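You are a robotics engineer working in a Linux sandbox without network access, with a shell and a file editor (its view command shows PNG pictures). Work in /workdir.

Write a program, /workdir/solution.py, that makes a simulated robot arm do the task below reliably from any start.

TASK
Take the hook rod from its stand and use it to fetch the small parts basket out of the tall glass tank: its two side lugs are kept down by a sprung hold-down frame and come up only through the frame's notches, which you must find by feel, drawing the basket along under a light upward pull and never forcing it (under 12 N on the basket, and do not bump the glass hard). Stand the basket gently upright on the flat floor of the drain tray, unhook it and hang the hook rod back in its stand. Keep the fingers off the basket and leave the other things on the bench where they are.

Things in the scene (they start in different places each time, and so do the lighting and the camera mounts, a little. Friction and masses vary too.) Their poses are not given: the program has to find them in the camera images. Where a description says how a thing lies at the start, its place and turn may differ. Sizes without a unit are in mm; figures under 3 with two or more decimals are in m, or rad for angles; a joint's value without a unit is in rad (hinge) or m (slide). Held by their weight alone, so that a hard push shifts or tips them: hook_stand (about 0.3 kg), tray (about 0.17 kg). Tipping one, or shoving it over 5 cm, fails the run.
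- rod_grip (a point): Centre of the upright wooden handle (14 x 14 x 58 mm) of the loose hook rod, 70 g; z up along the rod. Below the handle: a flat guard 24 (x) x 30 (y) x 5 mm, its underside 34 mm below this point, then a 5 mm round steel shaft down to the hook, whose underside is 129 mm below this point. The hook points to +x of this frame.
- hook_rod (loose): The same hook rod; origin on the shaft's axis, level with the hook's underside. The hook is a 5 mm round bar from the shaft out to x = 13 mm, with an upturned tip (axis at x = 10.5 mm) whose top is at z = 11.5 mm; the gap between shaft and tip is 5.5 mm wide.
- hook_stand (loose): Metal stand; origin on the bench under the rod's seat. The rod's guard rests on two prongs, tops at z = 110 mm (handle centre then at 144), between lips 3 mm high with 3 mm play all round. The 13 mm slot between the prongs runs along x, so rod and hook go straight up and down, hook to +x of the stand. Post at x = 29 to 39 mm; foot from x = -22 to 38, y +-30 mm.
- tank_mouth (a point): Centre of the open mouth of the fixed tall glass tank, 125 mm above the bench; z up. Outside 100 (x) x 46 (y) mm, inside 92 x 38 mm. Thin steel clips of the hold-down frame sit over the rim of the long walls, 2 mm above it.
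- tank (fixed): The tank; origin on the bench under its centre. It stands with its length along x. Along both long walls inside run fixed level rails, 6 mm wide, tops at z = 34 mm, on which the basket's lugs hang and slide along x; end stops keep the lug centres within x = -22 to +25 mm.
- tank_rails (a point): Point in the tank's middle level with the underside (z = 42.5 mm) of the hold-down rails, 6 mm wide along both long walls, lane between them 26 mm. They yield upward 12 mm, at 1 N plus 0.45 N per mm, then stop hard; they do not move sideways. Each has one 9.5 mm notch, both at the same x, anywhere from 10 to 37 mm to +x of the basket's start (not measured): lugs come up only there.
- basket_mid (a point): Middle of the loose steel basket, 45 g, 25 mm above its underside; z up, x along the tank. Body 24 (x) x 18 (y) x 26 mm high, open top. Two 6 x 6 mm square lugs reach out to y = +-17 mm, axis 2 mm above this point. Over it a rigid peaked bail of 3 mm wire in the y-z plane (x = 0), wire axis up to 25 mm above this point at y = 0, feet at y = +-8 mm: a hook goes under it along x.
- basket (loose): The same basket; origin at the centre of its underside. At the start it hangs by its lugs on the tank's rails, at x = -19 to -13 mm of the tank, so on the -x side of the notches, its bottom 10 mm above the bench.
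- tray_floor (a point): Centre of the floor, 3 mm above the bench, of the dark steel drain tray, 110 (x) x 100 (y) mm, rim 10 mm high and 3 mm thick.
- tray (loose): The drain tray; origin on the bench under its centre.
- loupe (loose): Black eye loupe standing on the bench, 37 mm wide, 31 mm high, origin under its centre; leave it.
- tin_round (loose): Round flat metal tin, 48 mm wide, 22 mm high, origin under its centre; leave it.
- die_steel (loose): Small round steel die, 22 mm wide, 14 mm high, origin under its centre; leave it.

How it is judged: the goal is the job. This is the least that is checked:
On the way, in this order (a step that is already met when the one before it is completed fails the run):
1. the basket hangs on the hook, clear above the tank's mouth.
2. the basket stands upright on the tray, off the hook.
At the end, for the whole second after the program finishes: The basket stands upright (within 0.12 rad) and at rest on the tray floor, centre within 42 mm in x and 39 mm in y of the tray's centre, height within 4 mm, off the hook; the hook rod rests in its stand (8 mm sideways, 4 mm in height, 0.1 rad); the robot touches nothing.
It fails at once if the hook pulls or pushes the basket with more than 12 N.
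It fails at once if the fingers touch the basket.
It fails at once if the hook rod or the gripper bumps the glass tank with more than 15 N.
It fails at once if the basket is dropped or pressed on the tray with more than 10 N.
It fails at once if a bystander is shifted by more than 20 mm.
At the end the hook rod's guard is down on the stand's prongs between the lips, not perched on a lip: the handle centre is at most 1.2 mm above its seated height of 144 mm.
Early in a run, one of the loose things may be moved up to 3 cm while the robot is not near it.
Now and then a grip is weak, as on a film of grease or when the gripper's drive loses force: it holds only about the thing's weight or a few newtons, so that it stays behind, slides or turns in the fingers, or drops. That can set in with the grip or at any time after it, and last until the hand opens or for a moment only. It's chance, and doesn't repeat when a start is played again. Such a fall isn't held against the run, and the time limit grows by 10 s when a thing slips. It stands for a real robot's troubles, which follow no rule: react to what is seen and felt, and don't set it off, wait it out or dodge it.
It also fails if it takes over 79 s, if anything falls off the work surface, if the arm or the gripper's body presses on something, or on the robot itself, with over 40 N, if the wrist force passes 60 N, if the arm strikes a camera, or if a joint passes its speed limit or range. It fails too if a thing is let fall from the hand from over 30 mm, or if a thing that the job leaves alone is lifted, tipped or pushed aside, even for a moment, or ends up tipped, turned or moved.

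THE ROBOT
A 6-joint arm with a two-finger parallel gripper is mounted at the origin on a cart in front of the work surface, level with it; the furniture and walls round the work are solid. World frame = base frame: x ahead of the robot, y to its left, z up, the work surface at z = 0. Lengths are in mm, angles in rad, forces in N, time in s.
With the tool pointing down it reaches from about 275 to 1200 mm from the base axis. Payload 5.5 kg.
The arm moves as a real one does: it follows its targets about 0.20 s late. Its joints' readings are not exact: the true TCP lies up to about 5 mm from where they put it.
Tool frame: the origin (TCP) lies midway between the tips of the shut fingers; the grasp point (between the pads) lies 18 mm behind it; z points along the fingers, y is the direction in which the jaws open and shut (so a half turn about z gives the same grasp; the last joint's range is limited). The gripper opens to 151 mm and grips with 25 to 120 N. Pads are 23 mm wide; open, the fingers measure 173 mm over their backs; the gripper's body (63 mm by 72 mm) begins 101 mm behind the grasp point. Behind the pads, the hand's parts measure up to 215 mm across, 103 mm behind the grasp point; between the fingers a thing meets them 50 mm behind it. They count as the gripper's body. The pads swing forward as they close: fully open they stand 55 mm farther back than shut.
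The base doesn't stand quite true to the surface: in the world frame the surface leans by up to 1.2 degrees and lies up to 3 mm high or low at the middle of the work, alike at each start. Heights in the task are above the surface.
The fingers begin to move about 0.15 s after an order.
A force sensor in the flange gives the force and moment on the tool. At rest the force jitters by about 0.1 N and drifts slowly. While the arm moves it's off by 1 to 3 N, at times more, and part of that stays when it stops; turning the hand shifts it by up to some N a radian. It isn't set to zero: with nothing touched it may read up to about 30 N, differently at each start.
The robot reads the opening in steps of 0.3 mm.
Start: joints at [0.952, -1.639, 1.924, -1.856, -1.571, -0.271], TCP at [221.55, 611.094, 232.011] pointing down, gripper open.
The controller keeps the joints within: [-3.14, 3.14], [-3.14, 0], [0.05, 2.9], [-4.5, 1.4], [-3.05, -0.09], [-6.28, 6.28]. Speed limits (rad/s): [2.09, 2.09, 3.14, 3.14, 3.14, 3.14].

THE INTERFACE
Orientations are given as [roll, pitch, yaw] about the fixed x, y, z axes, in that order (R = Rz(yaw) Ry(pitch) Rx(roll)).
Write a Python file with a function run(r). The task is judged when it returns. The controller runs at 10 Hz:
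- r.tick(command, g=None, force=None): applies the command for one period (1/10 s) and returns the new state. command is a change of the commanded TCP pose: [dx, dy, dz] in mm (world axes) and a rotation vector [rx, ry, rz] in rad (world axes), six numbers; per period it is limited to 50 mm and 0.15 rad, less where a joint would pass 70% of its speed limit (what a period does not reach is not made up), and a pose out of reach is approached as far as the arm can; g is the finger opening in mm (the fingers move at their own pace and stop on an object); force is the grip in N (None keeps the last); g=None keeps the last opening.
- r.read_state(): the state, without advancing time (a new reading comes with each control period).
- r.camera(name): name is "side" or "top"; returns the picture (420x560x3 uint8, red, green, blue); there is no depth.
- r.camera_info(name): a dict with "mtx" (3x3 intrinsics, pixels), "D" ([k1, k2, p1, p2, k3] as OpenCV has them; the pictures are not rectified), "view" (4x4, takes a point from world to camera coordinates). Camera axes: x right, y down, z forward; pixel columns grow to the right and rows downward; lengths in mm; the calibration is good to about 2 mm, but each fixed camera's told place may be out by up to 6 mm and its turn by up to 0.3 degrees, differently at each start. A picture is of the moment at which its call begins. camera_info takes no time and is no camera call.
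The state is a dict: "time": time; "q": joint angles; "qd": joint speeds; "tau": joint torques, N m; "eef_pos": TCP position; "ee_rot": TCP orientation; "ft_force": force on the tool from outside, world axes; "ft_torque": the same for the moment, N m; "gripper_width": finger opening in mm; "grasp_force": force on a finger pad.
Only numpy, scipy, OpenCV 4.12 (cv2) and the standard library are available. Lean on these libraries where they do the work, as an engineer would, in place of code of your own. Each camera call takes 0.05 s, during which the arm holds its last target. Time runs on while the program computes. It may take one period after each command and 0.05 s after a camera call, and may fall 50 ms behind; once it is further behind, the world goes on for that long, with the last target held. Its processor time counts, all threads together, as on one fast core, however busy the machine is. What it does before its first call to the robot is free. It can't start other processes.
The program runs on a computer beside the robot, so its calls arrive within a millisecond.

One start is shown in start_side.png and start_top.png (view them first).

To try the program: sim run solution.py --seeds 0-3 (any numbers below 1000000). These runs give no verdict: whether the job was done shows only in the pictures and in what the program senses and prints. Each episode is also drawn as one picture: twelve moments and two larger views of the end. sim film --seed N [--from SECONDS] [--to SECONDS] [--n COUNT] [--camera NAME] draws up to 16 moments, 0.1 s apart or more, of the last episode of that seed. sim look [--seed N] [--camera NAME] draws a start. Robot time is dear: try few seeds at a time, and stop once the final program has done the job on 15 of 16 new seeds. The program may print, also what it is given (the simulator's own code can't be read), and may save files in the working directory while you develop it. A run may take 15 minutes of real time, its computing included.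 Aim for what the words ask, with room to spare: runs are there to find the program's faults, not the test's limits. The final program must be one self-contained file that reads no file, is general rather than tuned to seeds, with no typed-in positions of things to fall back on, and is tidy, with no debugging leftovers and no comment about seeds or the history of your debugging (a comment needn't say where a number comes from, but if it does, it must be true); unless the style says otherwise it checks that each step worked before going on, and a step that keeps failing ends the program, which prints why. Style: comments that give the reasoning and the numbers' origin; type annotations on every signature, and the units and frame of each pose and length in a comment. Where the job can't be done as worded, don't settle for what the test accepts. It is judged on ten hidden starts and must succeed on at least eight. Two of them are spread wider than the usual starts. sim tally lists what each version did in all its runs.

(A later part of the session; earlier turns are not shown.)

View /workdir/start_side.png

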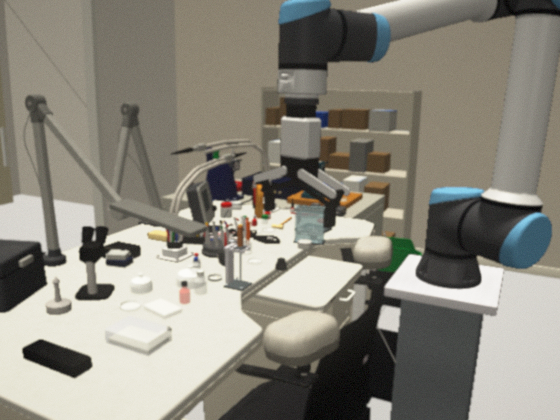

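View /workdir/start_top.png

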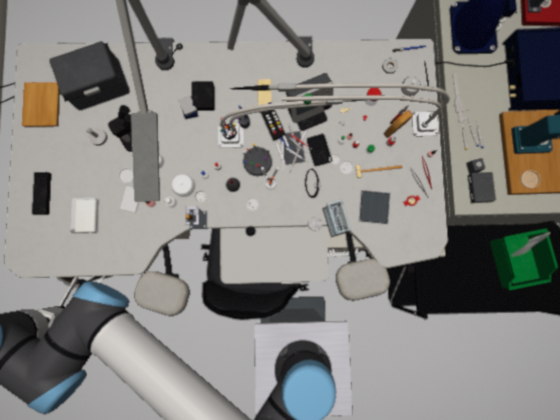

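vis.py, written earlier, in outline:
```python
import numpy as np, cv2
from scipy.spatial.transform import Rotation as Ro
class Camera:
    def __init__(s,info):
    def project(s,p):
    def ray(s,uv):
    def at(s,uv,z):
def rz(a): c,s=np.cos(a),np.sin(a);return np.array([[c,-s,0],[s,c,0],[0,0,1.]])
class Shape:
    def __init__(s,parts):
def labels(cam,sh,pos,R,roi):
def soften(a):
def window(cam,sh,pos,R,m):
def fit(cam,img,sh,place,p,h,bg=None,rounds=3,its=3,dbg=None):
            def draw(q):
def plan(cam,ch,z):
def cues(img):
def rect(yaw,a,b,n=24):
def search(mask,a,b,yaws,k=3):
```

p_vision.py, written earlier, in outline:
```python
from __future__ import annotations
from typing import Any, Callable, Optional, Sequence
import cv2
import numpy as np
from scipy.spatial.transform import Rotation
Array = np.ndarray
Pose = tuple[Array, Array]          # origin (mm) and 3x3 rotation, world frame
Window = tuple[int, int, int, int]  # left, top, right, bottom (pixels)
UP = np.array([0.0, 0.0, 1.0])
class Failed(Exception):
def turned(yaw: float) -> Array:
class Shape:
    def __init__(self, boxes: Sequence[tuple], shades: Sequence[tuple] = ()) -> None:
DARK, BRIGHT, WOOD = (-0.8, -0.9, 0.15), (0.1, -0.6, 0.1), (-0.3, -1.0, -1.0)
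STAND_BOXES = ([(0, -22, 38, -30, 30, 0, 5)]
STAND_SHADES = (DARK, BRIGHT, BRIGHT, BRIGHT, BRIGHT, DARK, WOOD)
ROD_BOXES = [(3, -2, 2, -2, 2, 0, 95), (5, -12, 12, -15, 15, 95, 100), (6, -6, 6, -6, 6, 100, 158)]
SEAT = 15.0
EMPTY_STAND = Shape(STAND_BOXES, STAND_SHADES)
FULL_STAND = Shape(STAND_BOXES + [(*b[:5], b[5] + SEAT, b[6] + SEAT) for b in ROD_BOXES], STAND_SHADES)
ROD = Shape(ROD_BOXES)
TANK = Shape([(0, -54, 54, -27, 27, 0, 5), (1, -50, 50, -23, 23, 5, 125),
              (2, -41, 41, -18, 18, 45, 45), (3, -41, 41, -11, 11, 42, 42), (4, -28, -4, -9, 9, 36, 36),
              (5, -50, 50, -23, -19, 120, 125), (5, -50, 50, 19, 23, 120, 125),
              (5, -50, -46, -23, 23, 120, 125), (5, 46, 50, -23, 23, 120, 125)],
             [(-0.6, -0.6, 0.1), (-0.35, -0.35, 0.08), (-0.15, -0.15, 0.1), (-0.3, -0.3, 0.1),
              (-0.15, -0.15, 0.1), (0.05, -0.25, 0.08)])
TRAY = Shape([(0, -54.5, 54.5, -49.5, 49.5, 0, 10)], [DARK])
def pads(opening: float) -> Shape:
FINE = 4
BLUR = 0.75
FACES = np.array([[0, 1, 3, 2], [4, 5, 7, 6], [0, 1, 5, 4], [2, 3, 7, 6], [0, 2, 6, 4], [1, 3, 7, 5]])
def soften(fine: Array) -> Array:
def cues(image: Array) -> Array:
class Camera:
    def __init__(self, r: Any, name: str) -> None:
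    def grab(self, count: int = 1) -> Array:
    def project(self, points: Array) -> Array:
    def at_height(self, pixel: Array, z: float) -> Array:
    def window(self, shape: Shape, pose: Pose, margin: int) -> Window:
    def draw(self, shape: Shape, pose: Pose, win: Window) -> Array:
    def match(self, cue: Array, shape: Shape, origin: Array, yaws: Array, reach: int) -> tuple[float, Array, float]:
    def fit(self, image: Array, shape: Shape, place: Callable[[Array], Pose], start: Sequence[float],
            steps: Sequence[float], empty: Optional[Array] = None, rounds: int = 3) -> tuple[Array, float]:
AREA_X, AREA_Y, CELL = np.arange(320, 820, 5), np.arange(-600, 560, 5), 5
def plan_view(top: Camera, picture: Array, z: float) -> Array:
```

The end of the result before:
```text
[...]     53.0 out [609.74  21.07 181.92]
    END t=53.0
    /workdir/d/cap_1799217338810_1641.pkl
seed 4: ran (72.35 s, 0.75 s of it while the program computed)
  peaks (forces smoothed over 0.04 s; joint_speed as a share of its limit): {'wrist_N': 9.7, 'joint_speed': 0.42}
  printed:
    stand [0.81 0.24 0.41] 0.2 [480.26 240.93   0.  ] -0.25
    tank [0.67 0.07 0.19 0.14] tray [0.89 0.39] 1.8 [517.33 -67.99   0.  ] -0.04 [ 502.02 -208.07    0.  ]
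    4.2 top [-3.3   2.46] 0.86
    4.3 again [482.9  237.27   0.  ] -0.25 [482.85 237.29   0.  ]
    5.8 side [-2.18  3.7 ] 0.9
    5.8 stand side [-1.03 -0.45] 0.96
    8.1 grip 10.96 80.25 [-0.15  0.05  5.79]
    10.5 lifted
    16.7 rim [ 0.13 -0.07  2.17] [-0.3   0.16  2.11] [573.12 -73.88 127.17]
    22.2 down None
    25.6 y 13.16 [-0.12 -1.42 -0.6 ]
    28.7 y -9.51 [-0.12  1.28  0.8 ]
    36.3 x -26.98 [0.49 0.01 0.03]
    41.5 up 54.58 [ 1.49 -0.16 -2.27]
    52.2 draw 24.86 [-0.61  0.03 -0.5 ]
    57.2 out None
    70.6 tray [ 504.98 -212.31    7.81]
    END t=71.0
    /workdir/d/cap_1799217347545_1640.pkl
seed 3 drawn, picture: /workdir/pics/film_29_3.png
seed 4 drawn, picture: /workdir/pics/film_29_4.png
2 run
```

```bash
cd /workdir; cat > plot.py <<'E'
import pickle,sys,cv2,numpy as np
d=pickle.load(open(sys.argv[1],'rb'));L=d['log'];t0,t1=float(sys.argv[2]),float(sys.argv[3])
L=[s for s in L if t0<=s['time']<=t1];t=np.array([s['time'] for s in L])
P=np.array([s['eef_pos'] for s in L]);F=np.array([s['ft_force'] for s in L]);M=np.array([s['ft_torque'] for s in L])
y=d['fr'].get('ty',0);c,s=np.cos(y),np.sin(y);R=np.array([[c,-s,0],[s,c,0],[0,0,1]])
P=(P-d['fr'].get('tk',0)-d['fr'].get('H',0))@R;F=(F-F[:3].mean(0))@R;M=(M-M[:3].mean(0))@R
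rows=[('x',[P[:,0]]),('y',[P[:,1]]),('z',[P[:,2]]),('fx',[F[:,0],-M[:,1]/.4]),('fy',[F[:,1],M[:,0]/.4]),('fz',[F[:,2]]),('grip',[np.array([s['grasp_force'] for s in L])]),('w',[np.array([s['gripper_width'] for s in L])])]
W=1800;im=[]
for n,ys in rows:
    H=200 if n[0]=='f' else 110
    a=np.full((H,W,3),255,np.uint8);lo,hi=min(v.min() for v in ys),max(v.max() for v in ys)+1e-3
    if n[0]=='f':lo,hi=max(lo,-8),min(hi,8)
    X=lambda t:((t-t0)/(t1-t0)*(W-70)+60);Y=lambda v:H-10-(v-lo)/(hi-lo)*(H-20)
    for k in range(int(t0)+1,int(t1)+1): cv2.line(a,(int(X(k)),0),(int(X(k)),H),(225,)*3);cv2.putText(a,str(k),(int(X(k)),10),0,.35,(99,)*3) if n in('x','fx','grip') else 0
    for v in (np.arange(np.ceil(lo),hi) if n[0]=='f' else np.linspace(lo,hi,4)): cv2.line(a,(60,int(Y(v))),(W,int(Y(v))),(225,)*3);cv2.putText(a,'%.1f'%v,(20,int(Y(v))+4),0,.38,(0,)*3)
    for v,col in zip(ys,((200,0,0),(0,0,220))): cv2.polylines(a,[np.c_[X(t),Y(v)].astype(np.int32)],False,col,1,cv2.LINE_AA)
    cv2.putText(a,n,(0,H//2-8),0,.5,(0,0,200));a[-1]=0;im.append(a)
cv2.imwrite(sys.argv[4] if len(sys.argv)>4 else 'd/p.png',np.vstack(im))
E
cat > shots.py <<'E'
import pickle,sys,cv2,numpy as np
from vis import Camera
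d=pickle.load(open(sys.argv[1],'rb'));ims=[];last=None
for n,s,im in d['shots']:
    if last and last[0]==n and s['time']-last[1]<.3: continue
    last=(n,s['time']);u,v=Camera(d['info'][n]).project(s['eef_pos']-[0,0,55]).astype(int).clip(0,(559,419))
    a=np.pad(im,((60,60),(60,60),(0,0)))[v+60-45:v+60+45,u+60-30:u+60+30,::-1]
    a=cv2.resize(a,None,fx=4.5,fy=4.5,interpolation=cv2.INTER_CUBIC);cv2.putText(a,'%.1f'%s['time'],(3,16),0,.6,(0,0,255),2);ims.append(a)
while len(ims)%7:ims.append(ims[0]*0)
cv2.imwrite(sys.argv[2] if len(sys.argv)>2 else 'd/s.png',np.vstack([np.hstack(ims[i:i+7]) for i in range(0,len(ims),7)]))
E
python3 plot.py d/e004.pkl 14 58; python3 shots.py d/e004.pkl;python3 plot.py d/e003.pkl 6 18 d/p2.png; python3 shots.py d/e003.pkl d/s2.png
```

View /workdir/d/p.png

View /workdir/d/s.png

View /workdir/d/p2.png

View /workdir/d/s2.png

View /workdir/pics/film_29_4.png

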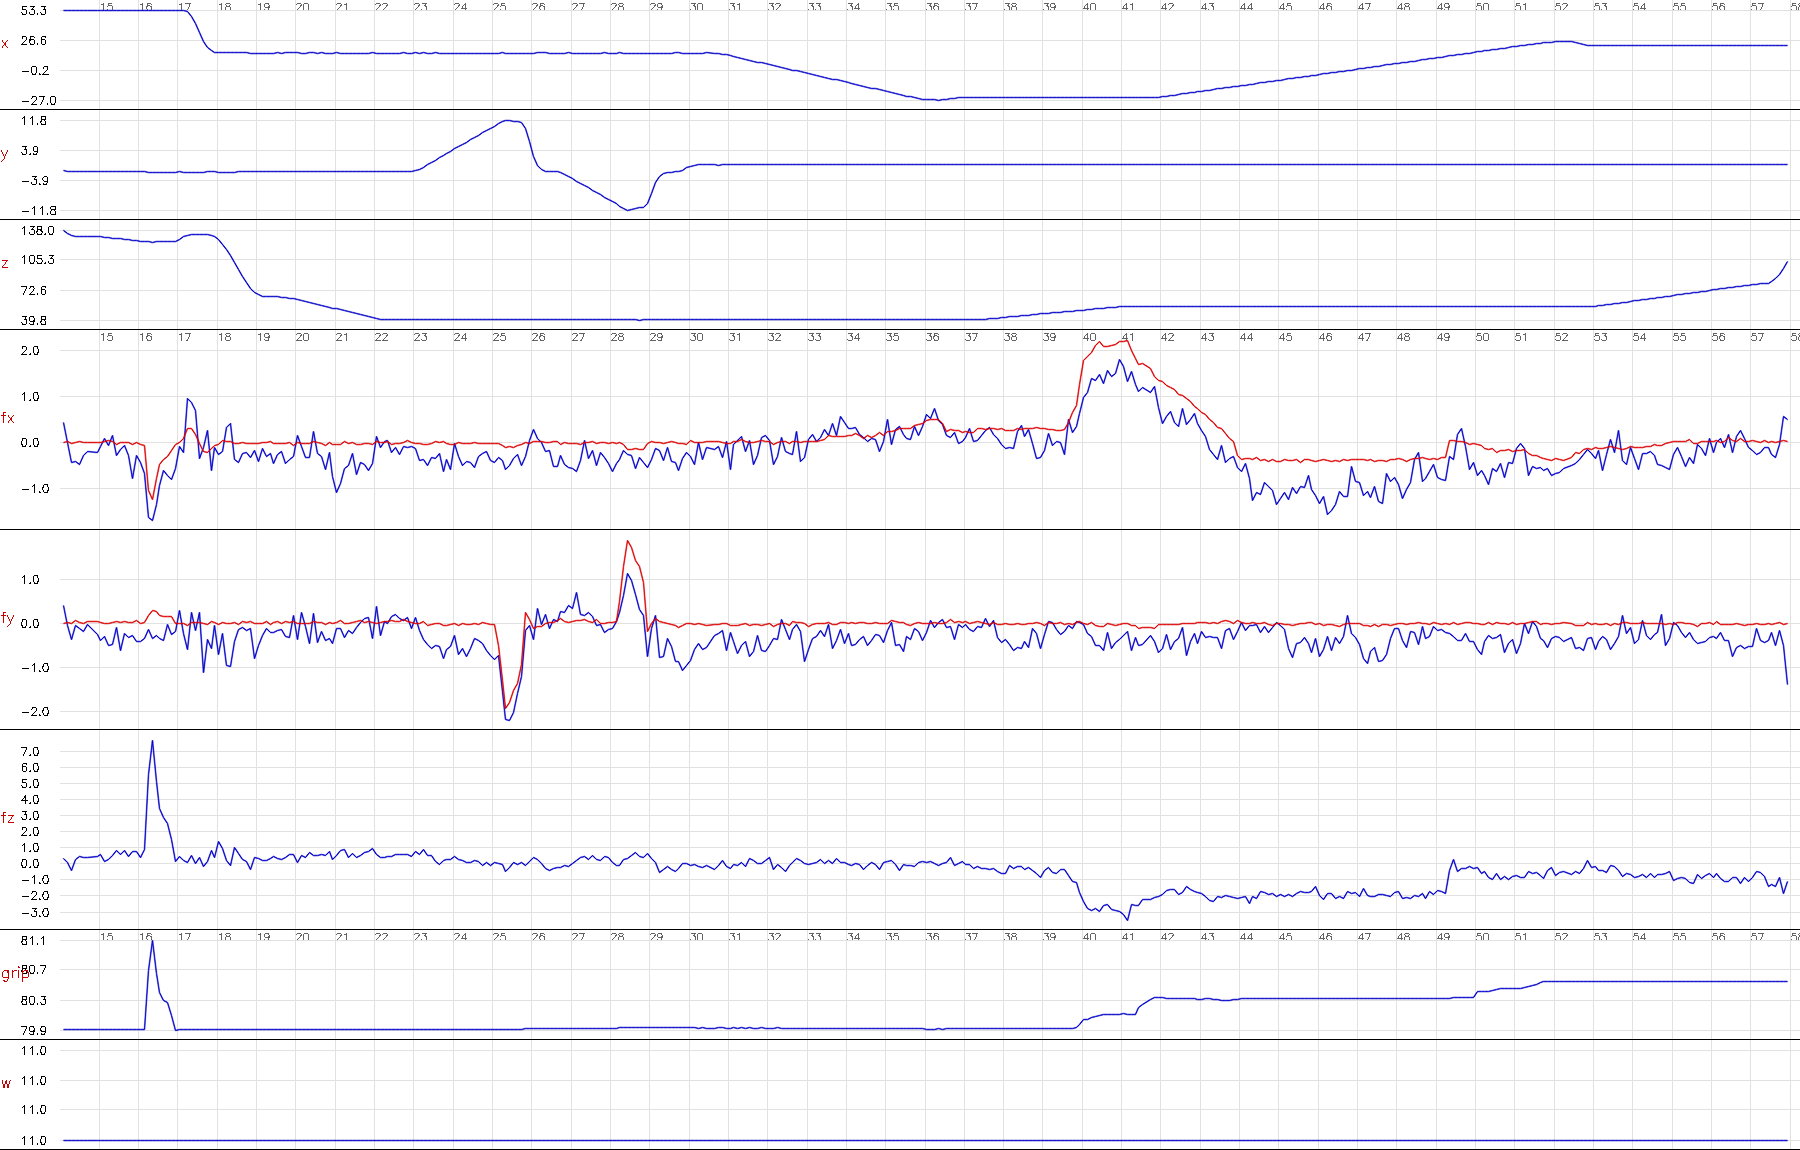

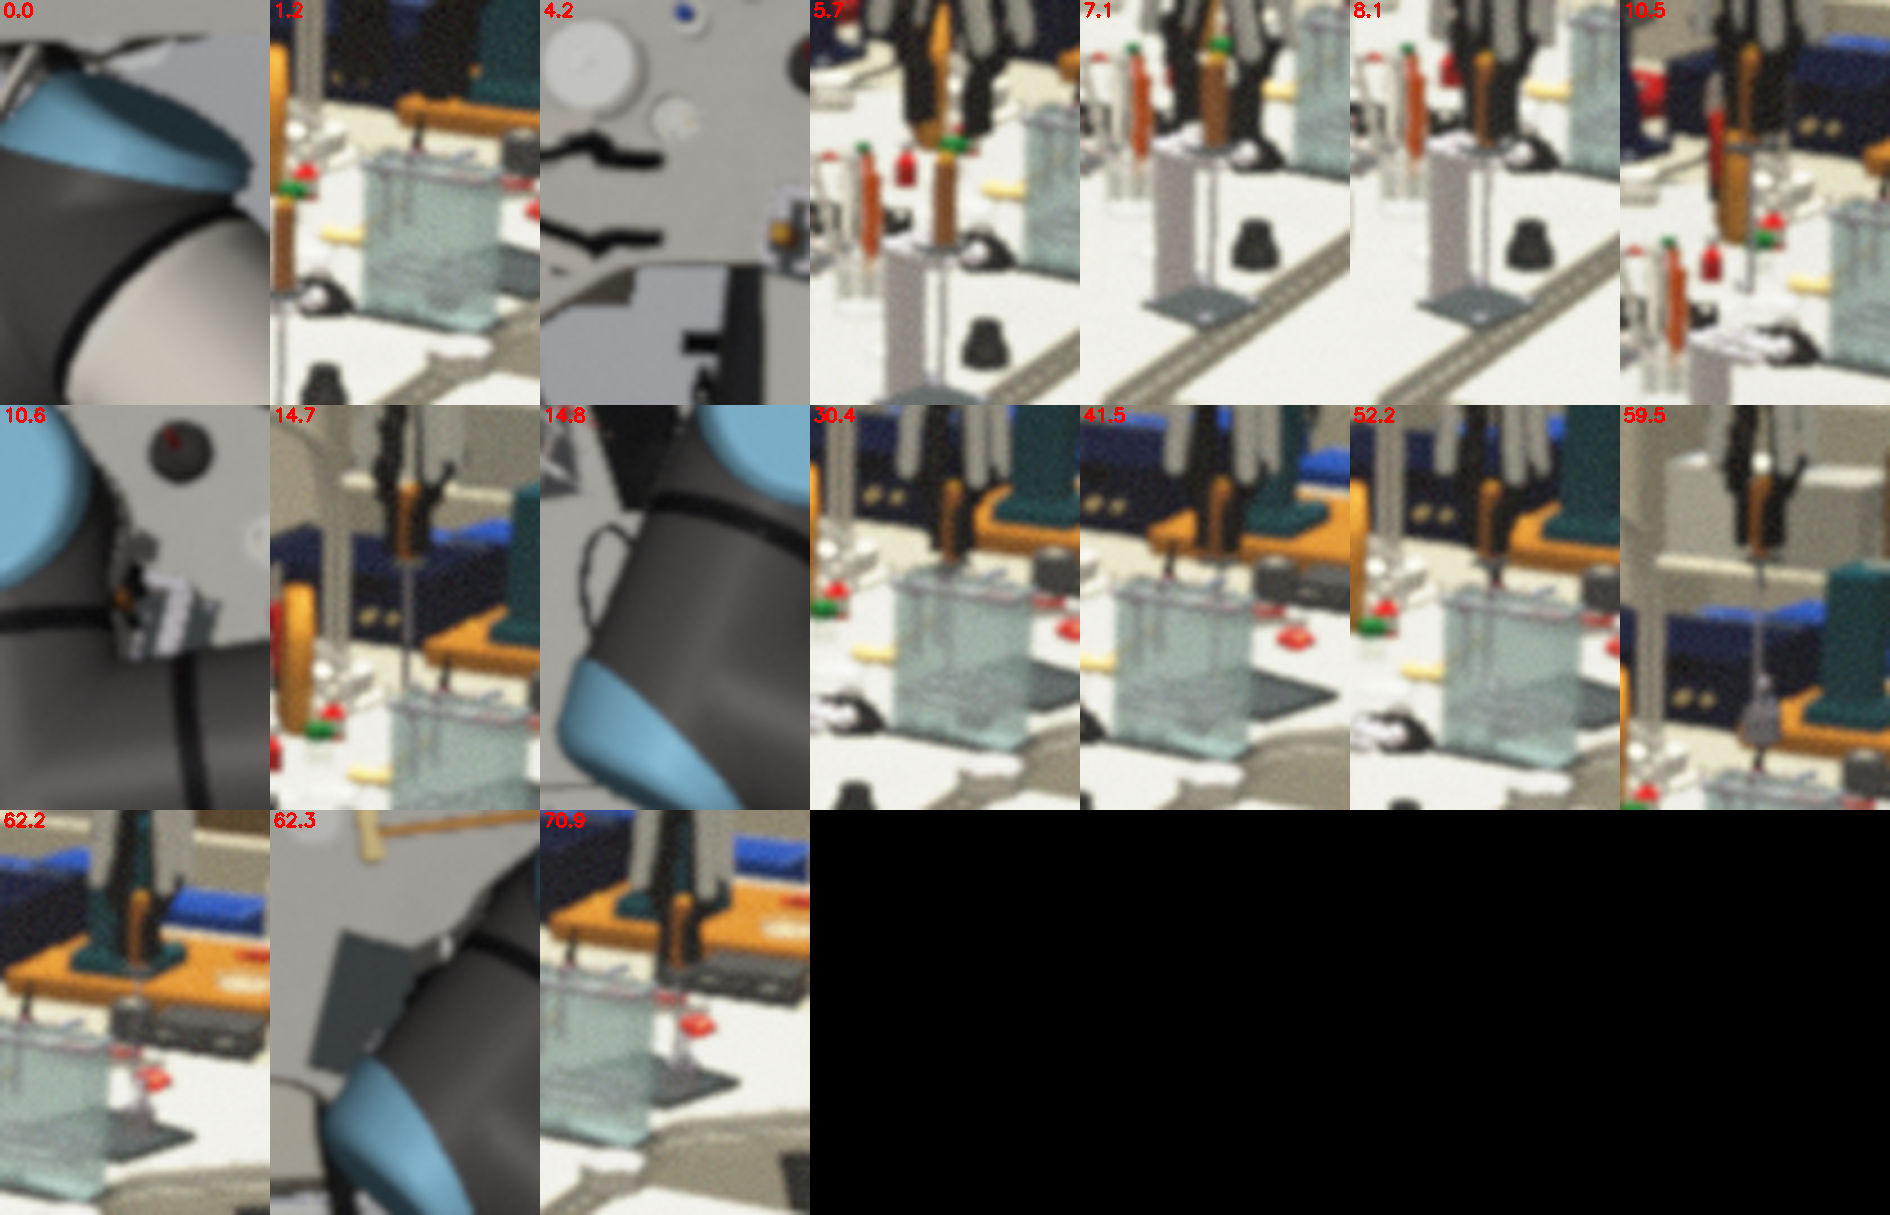

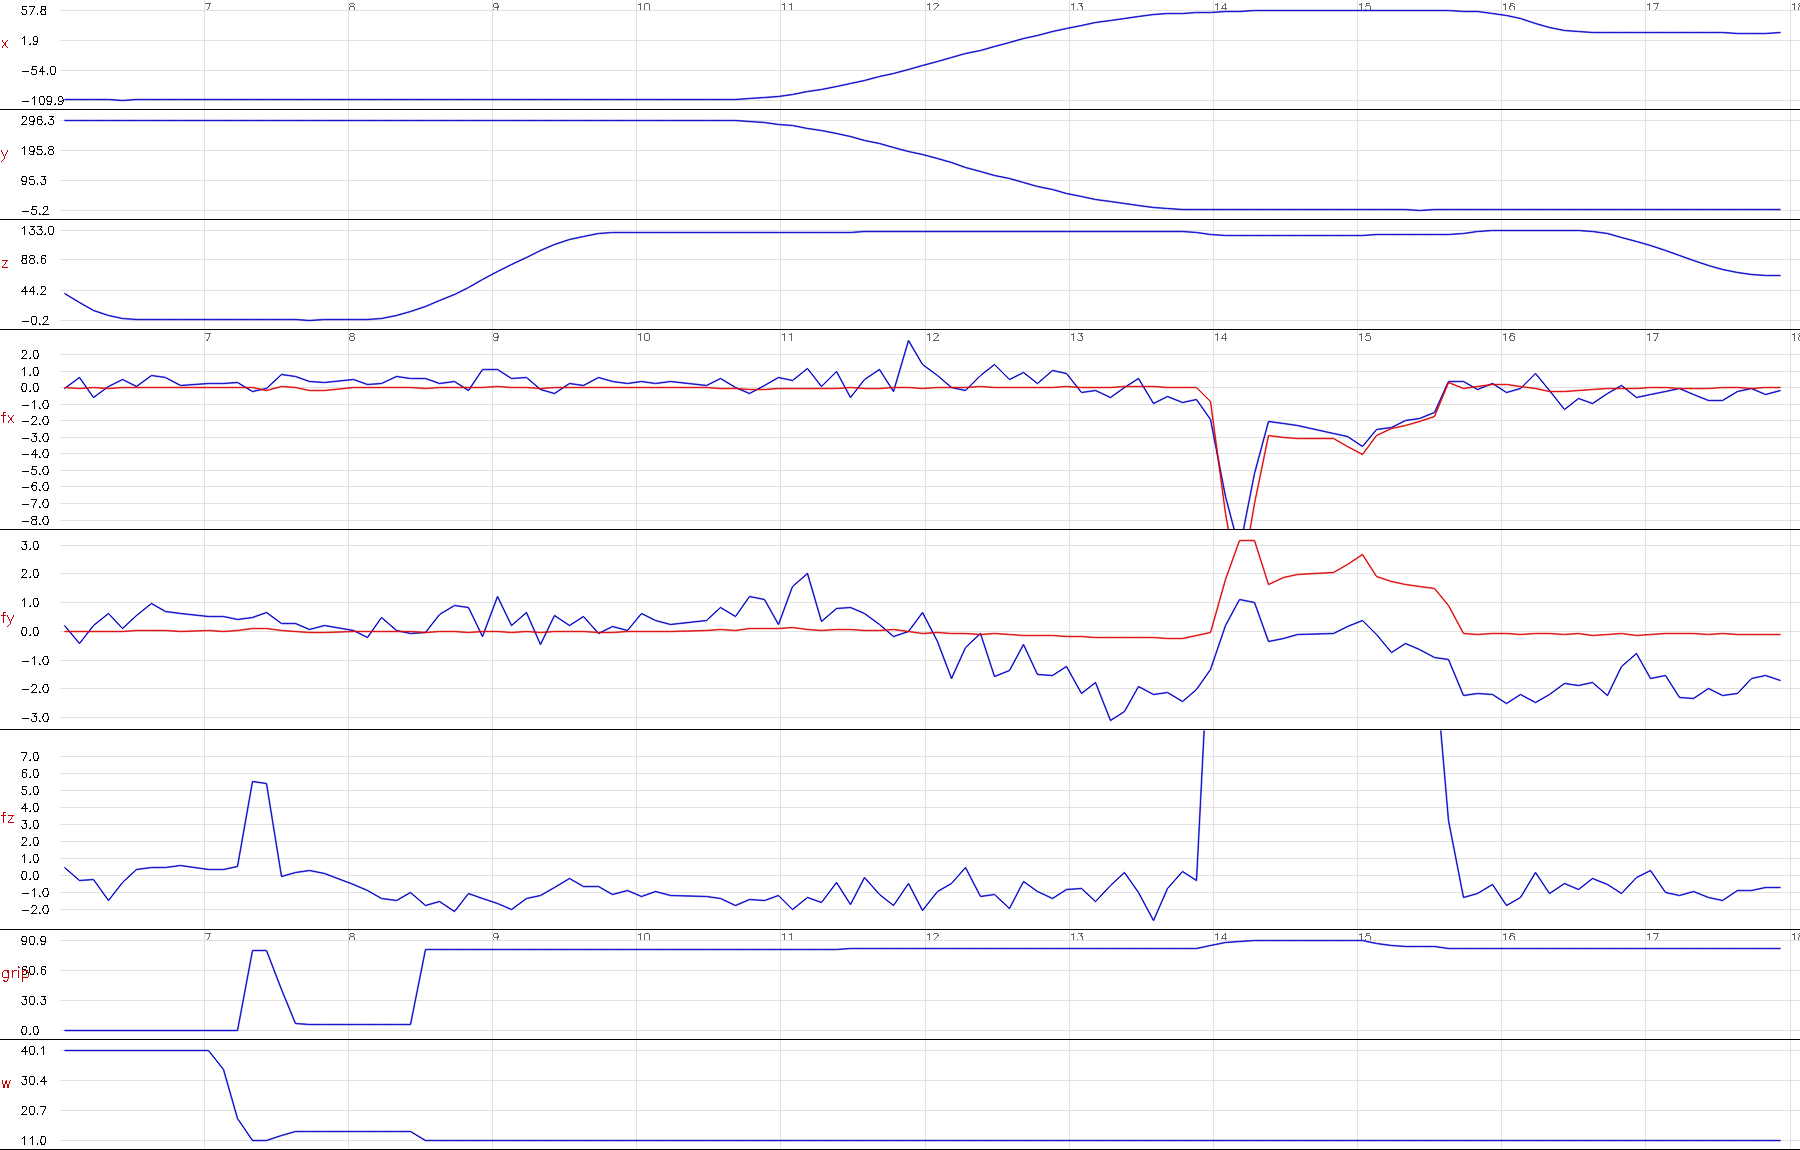

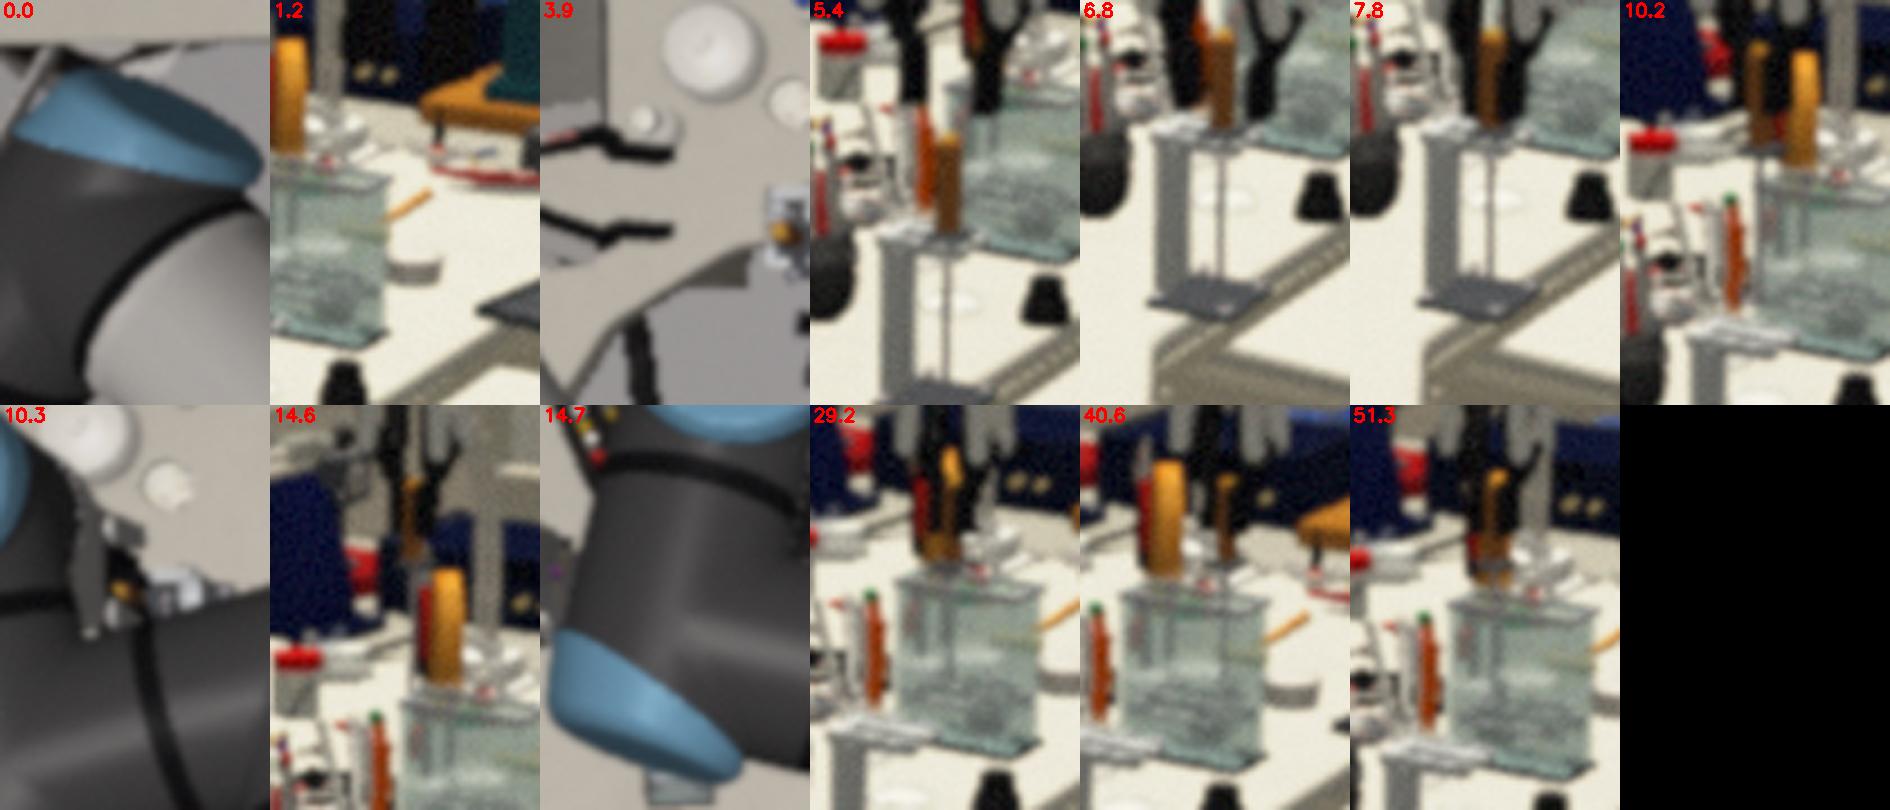

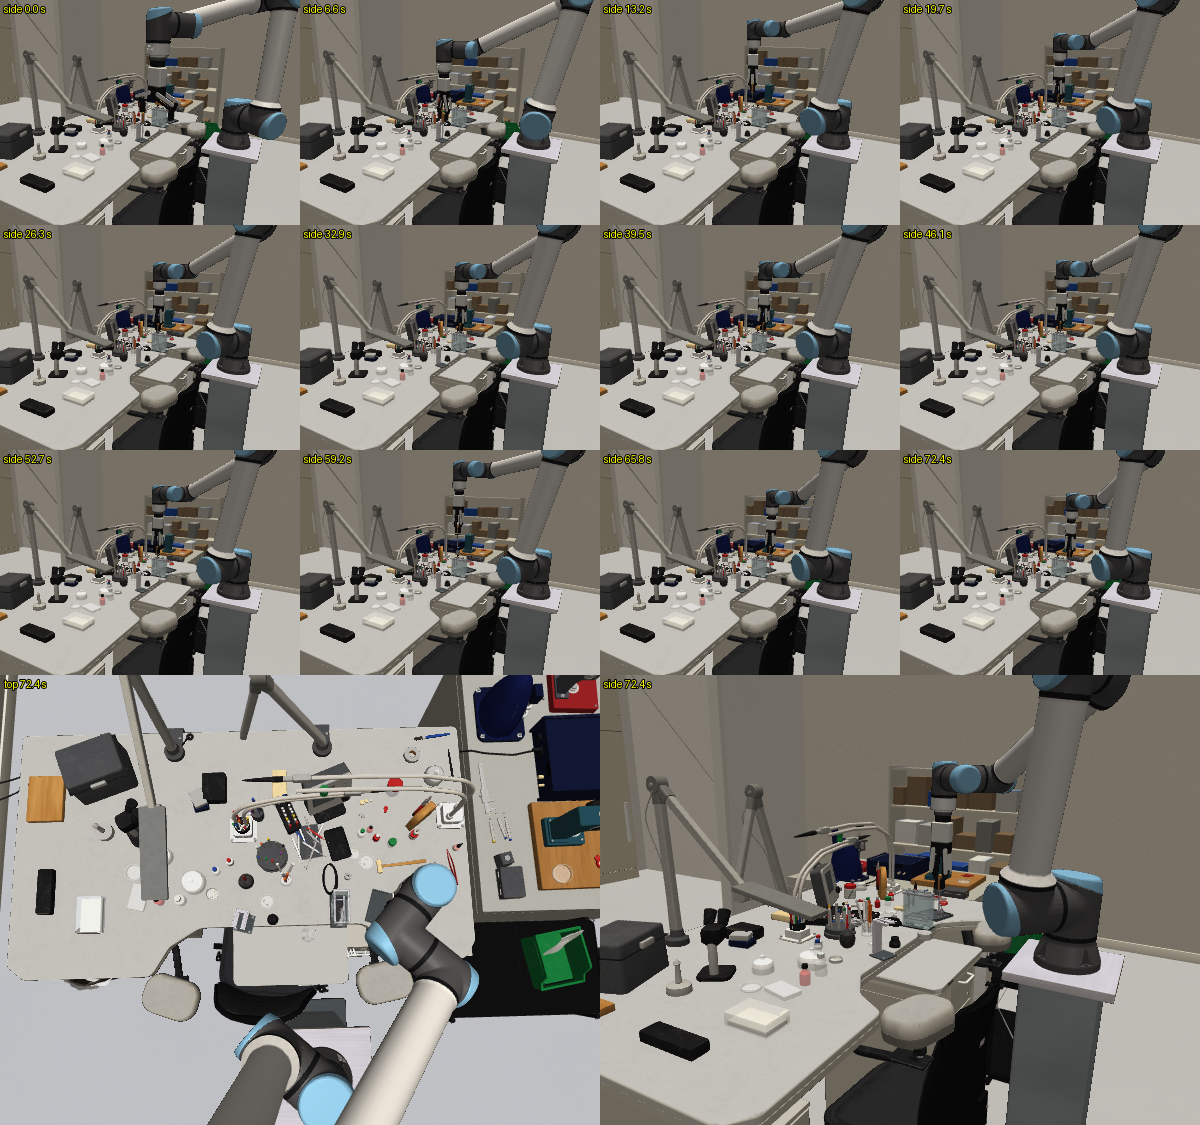

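```bash
cd /workdir; cat > t7.py <<'E'
from p_vision import *
import pickle,sys
from scipy.ndimage import map_coordinates, gaussian_filter1d
np.set_printoptions(precision=2,suppress=True,linewidth=220)
class R:
    def __init__(s,d):s.d=d
    def camera_info(s,n):return s.d['info'][n]
rows=[]
for f in sys.argv[1:]:
    d=pickle.load(open(f,'rb'));cam=Camera(R(d),'side');last=-1
    for n,s,im in d['shots']:
        if n!='side' or s['grasp_force']<1 or s['time']-last<.3: continue
        last=s['time']
        h=np.arange(-130,215.);a=np.arange(-30,31.)
        pts=s['eef_pos']+h[:,None,None]*UP+a[None,:,None]*cam.R[0]
        st=cv2.remap(im,cam.project(pts).astype(np.float32),None,cv2.INTER_LINEAR)
        f32=st.astype(np.float32);w=(f32[...,0]-f32[...,2])/(f32[...,0]+f32[...,2]+40)
        o=np.hstack([st[::-1,:,::-1],cv2.cvtColor(np.clip(w[::-1]*500,0,255).astype(np.uint8),8)])
        for k in (0,50,170): o[214-k,:8]=(0,0,255)
        rows.append(o)
while len(rows)%9: rows.append(rows[0]*0)
cv2.imwrite('d/a.png',cv2.resize(np.vstack([np.hstack(rows[i:i+9]) for i in range(0,len(rows),9)]),None,fx=1.8,fy=1.8))
E
python3 t7.py d/e003.pkl d/e004.pkl
python3 - <<'E'
import pickle,numpy as np,cv2
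rows=[]
for sd in (3,4,5,6):
    d=pickle.load(open(f'/workdir/d/c00{sd}.pkl','rb'));S=d['shots'];a=S[0]['top'].astype(int)
    rows.append(np.hstack([np.clip(abs(S[k]['top']-a)*3,0,255).astype(np.uint8)[100:320,140:440] for k in (1,2,3,4,5,9)]))
    print([np.median(s['side'][330:380,20:100].astype(float)-S[0]['side'][330:380,20:100]) for s in S])
cv2.imwrite('/workdir/d/b.png',np.vstack(rows))
E
```

View /workdir/d/a.png

View /workdir/d/b.png

```text
[np.float64(0.0), np.float64(0.0), np.float64(-2.0), np.float64(-2.0), np.float64(-1.0), np.float64(-1.0), np.float64(0.0), np.float64(-1.0), np.float64(2.0), np.float64(2.0)]
[np.float64(0.0), np.float64(0.0), np.float64(-2.0), np.float64(-2.0), np.float64(-1.0), np.float64(-1.0), np.float64(0.0), np.float64(-1.0), np.float64(2.0), np.float64(2.0)]
[np.float64(0.0), np.float64(0.0), np.float64(-2.0), np.float64(-2.0), np.float64(0.0), np.float64(0.0), np.float64(0.0), np.float64(-1.0), np.float64(1.0), np.float64(1.0)]
[np.float64(0.0), np.float64(1.0), np.float64(-2.0), np.float64(-2.0), np.float64(0.0), np.float64(0.0), np.float64(0.0), np.float64(0.0), np.float64(4.0), np.float64(4.0)]
```

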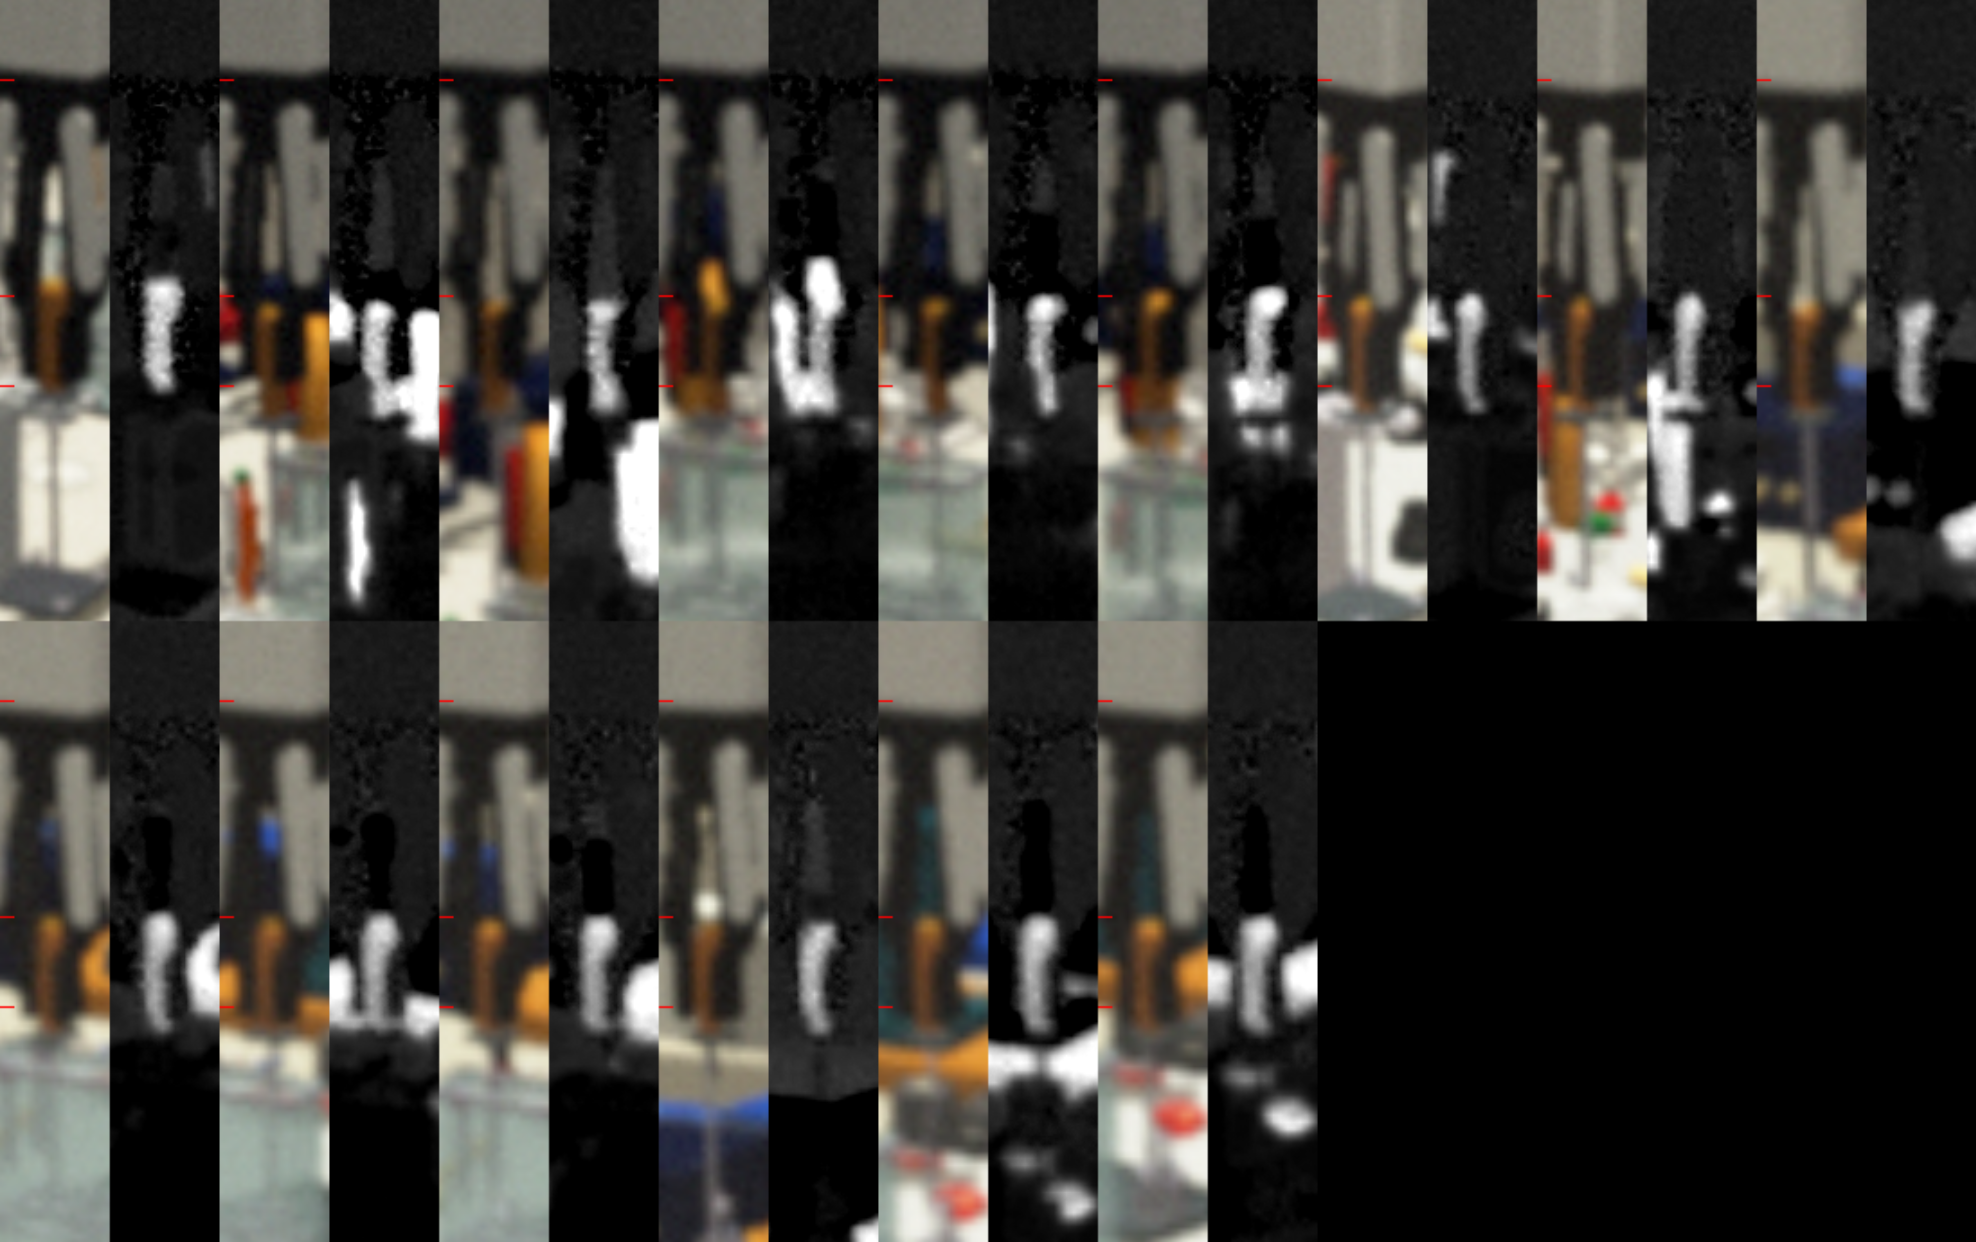

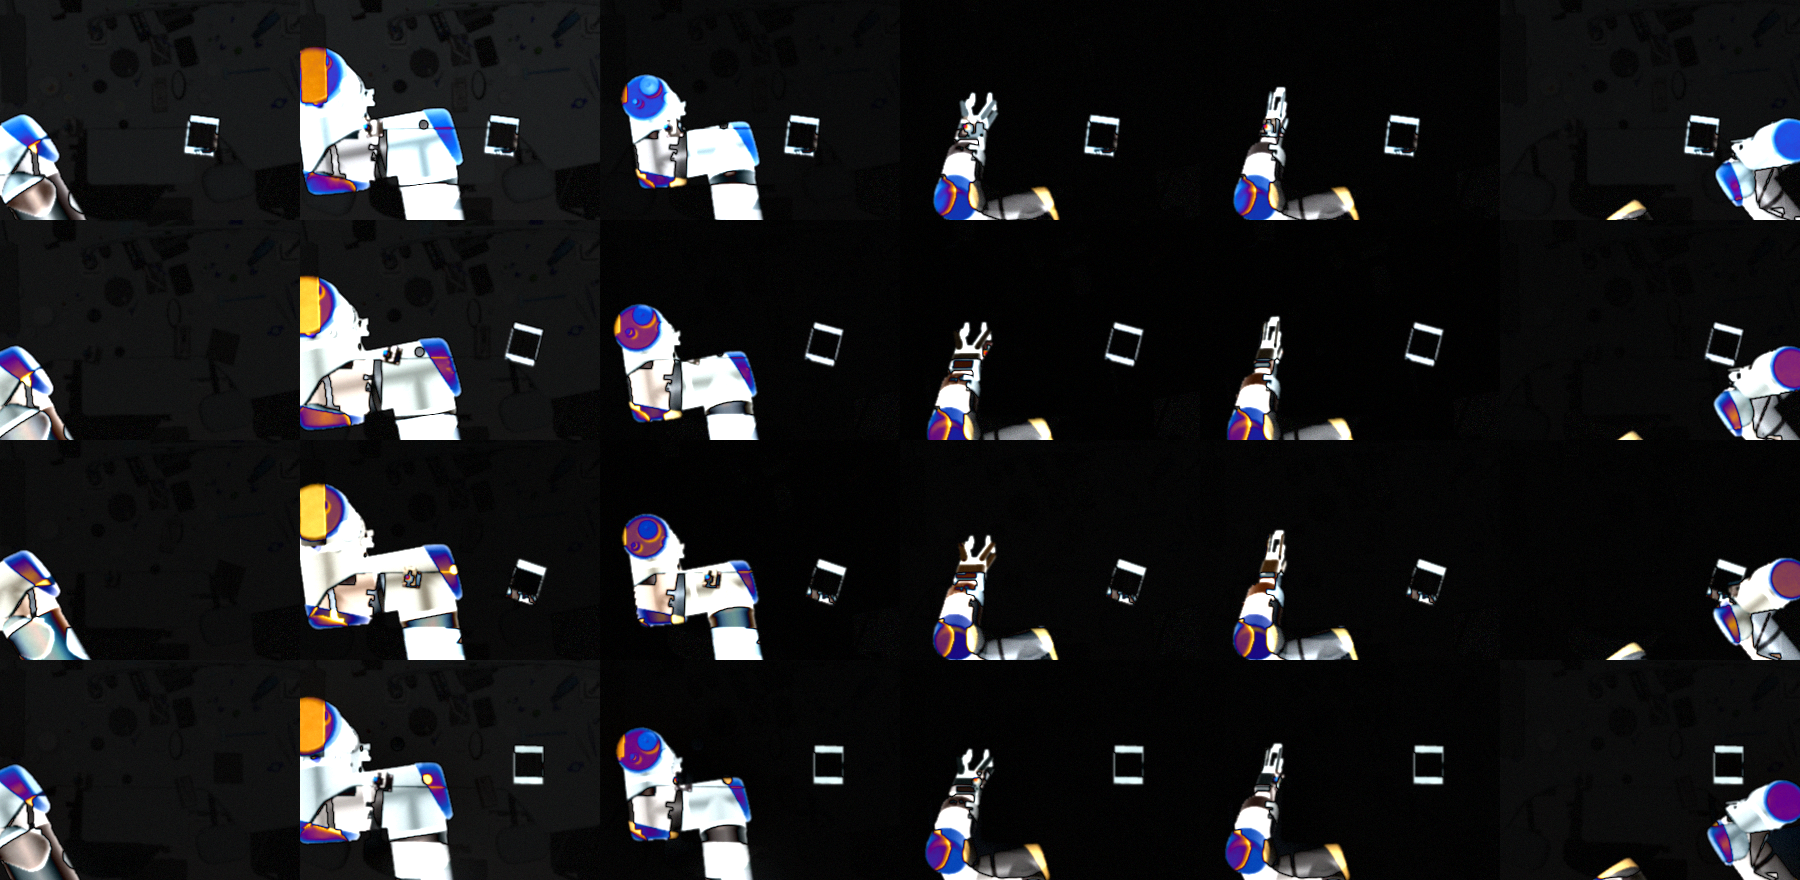

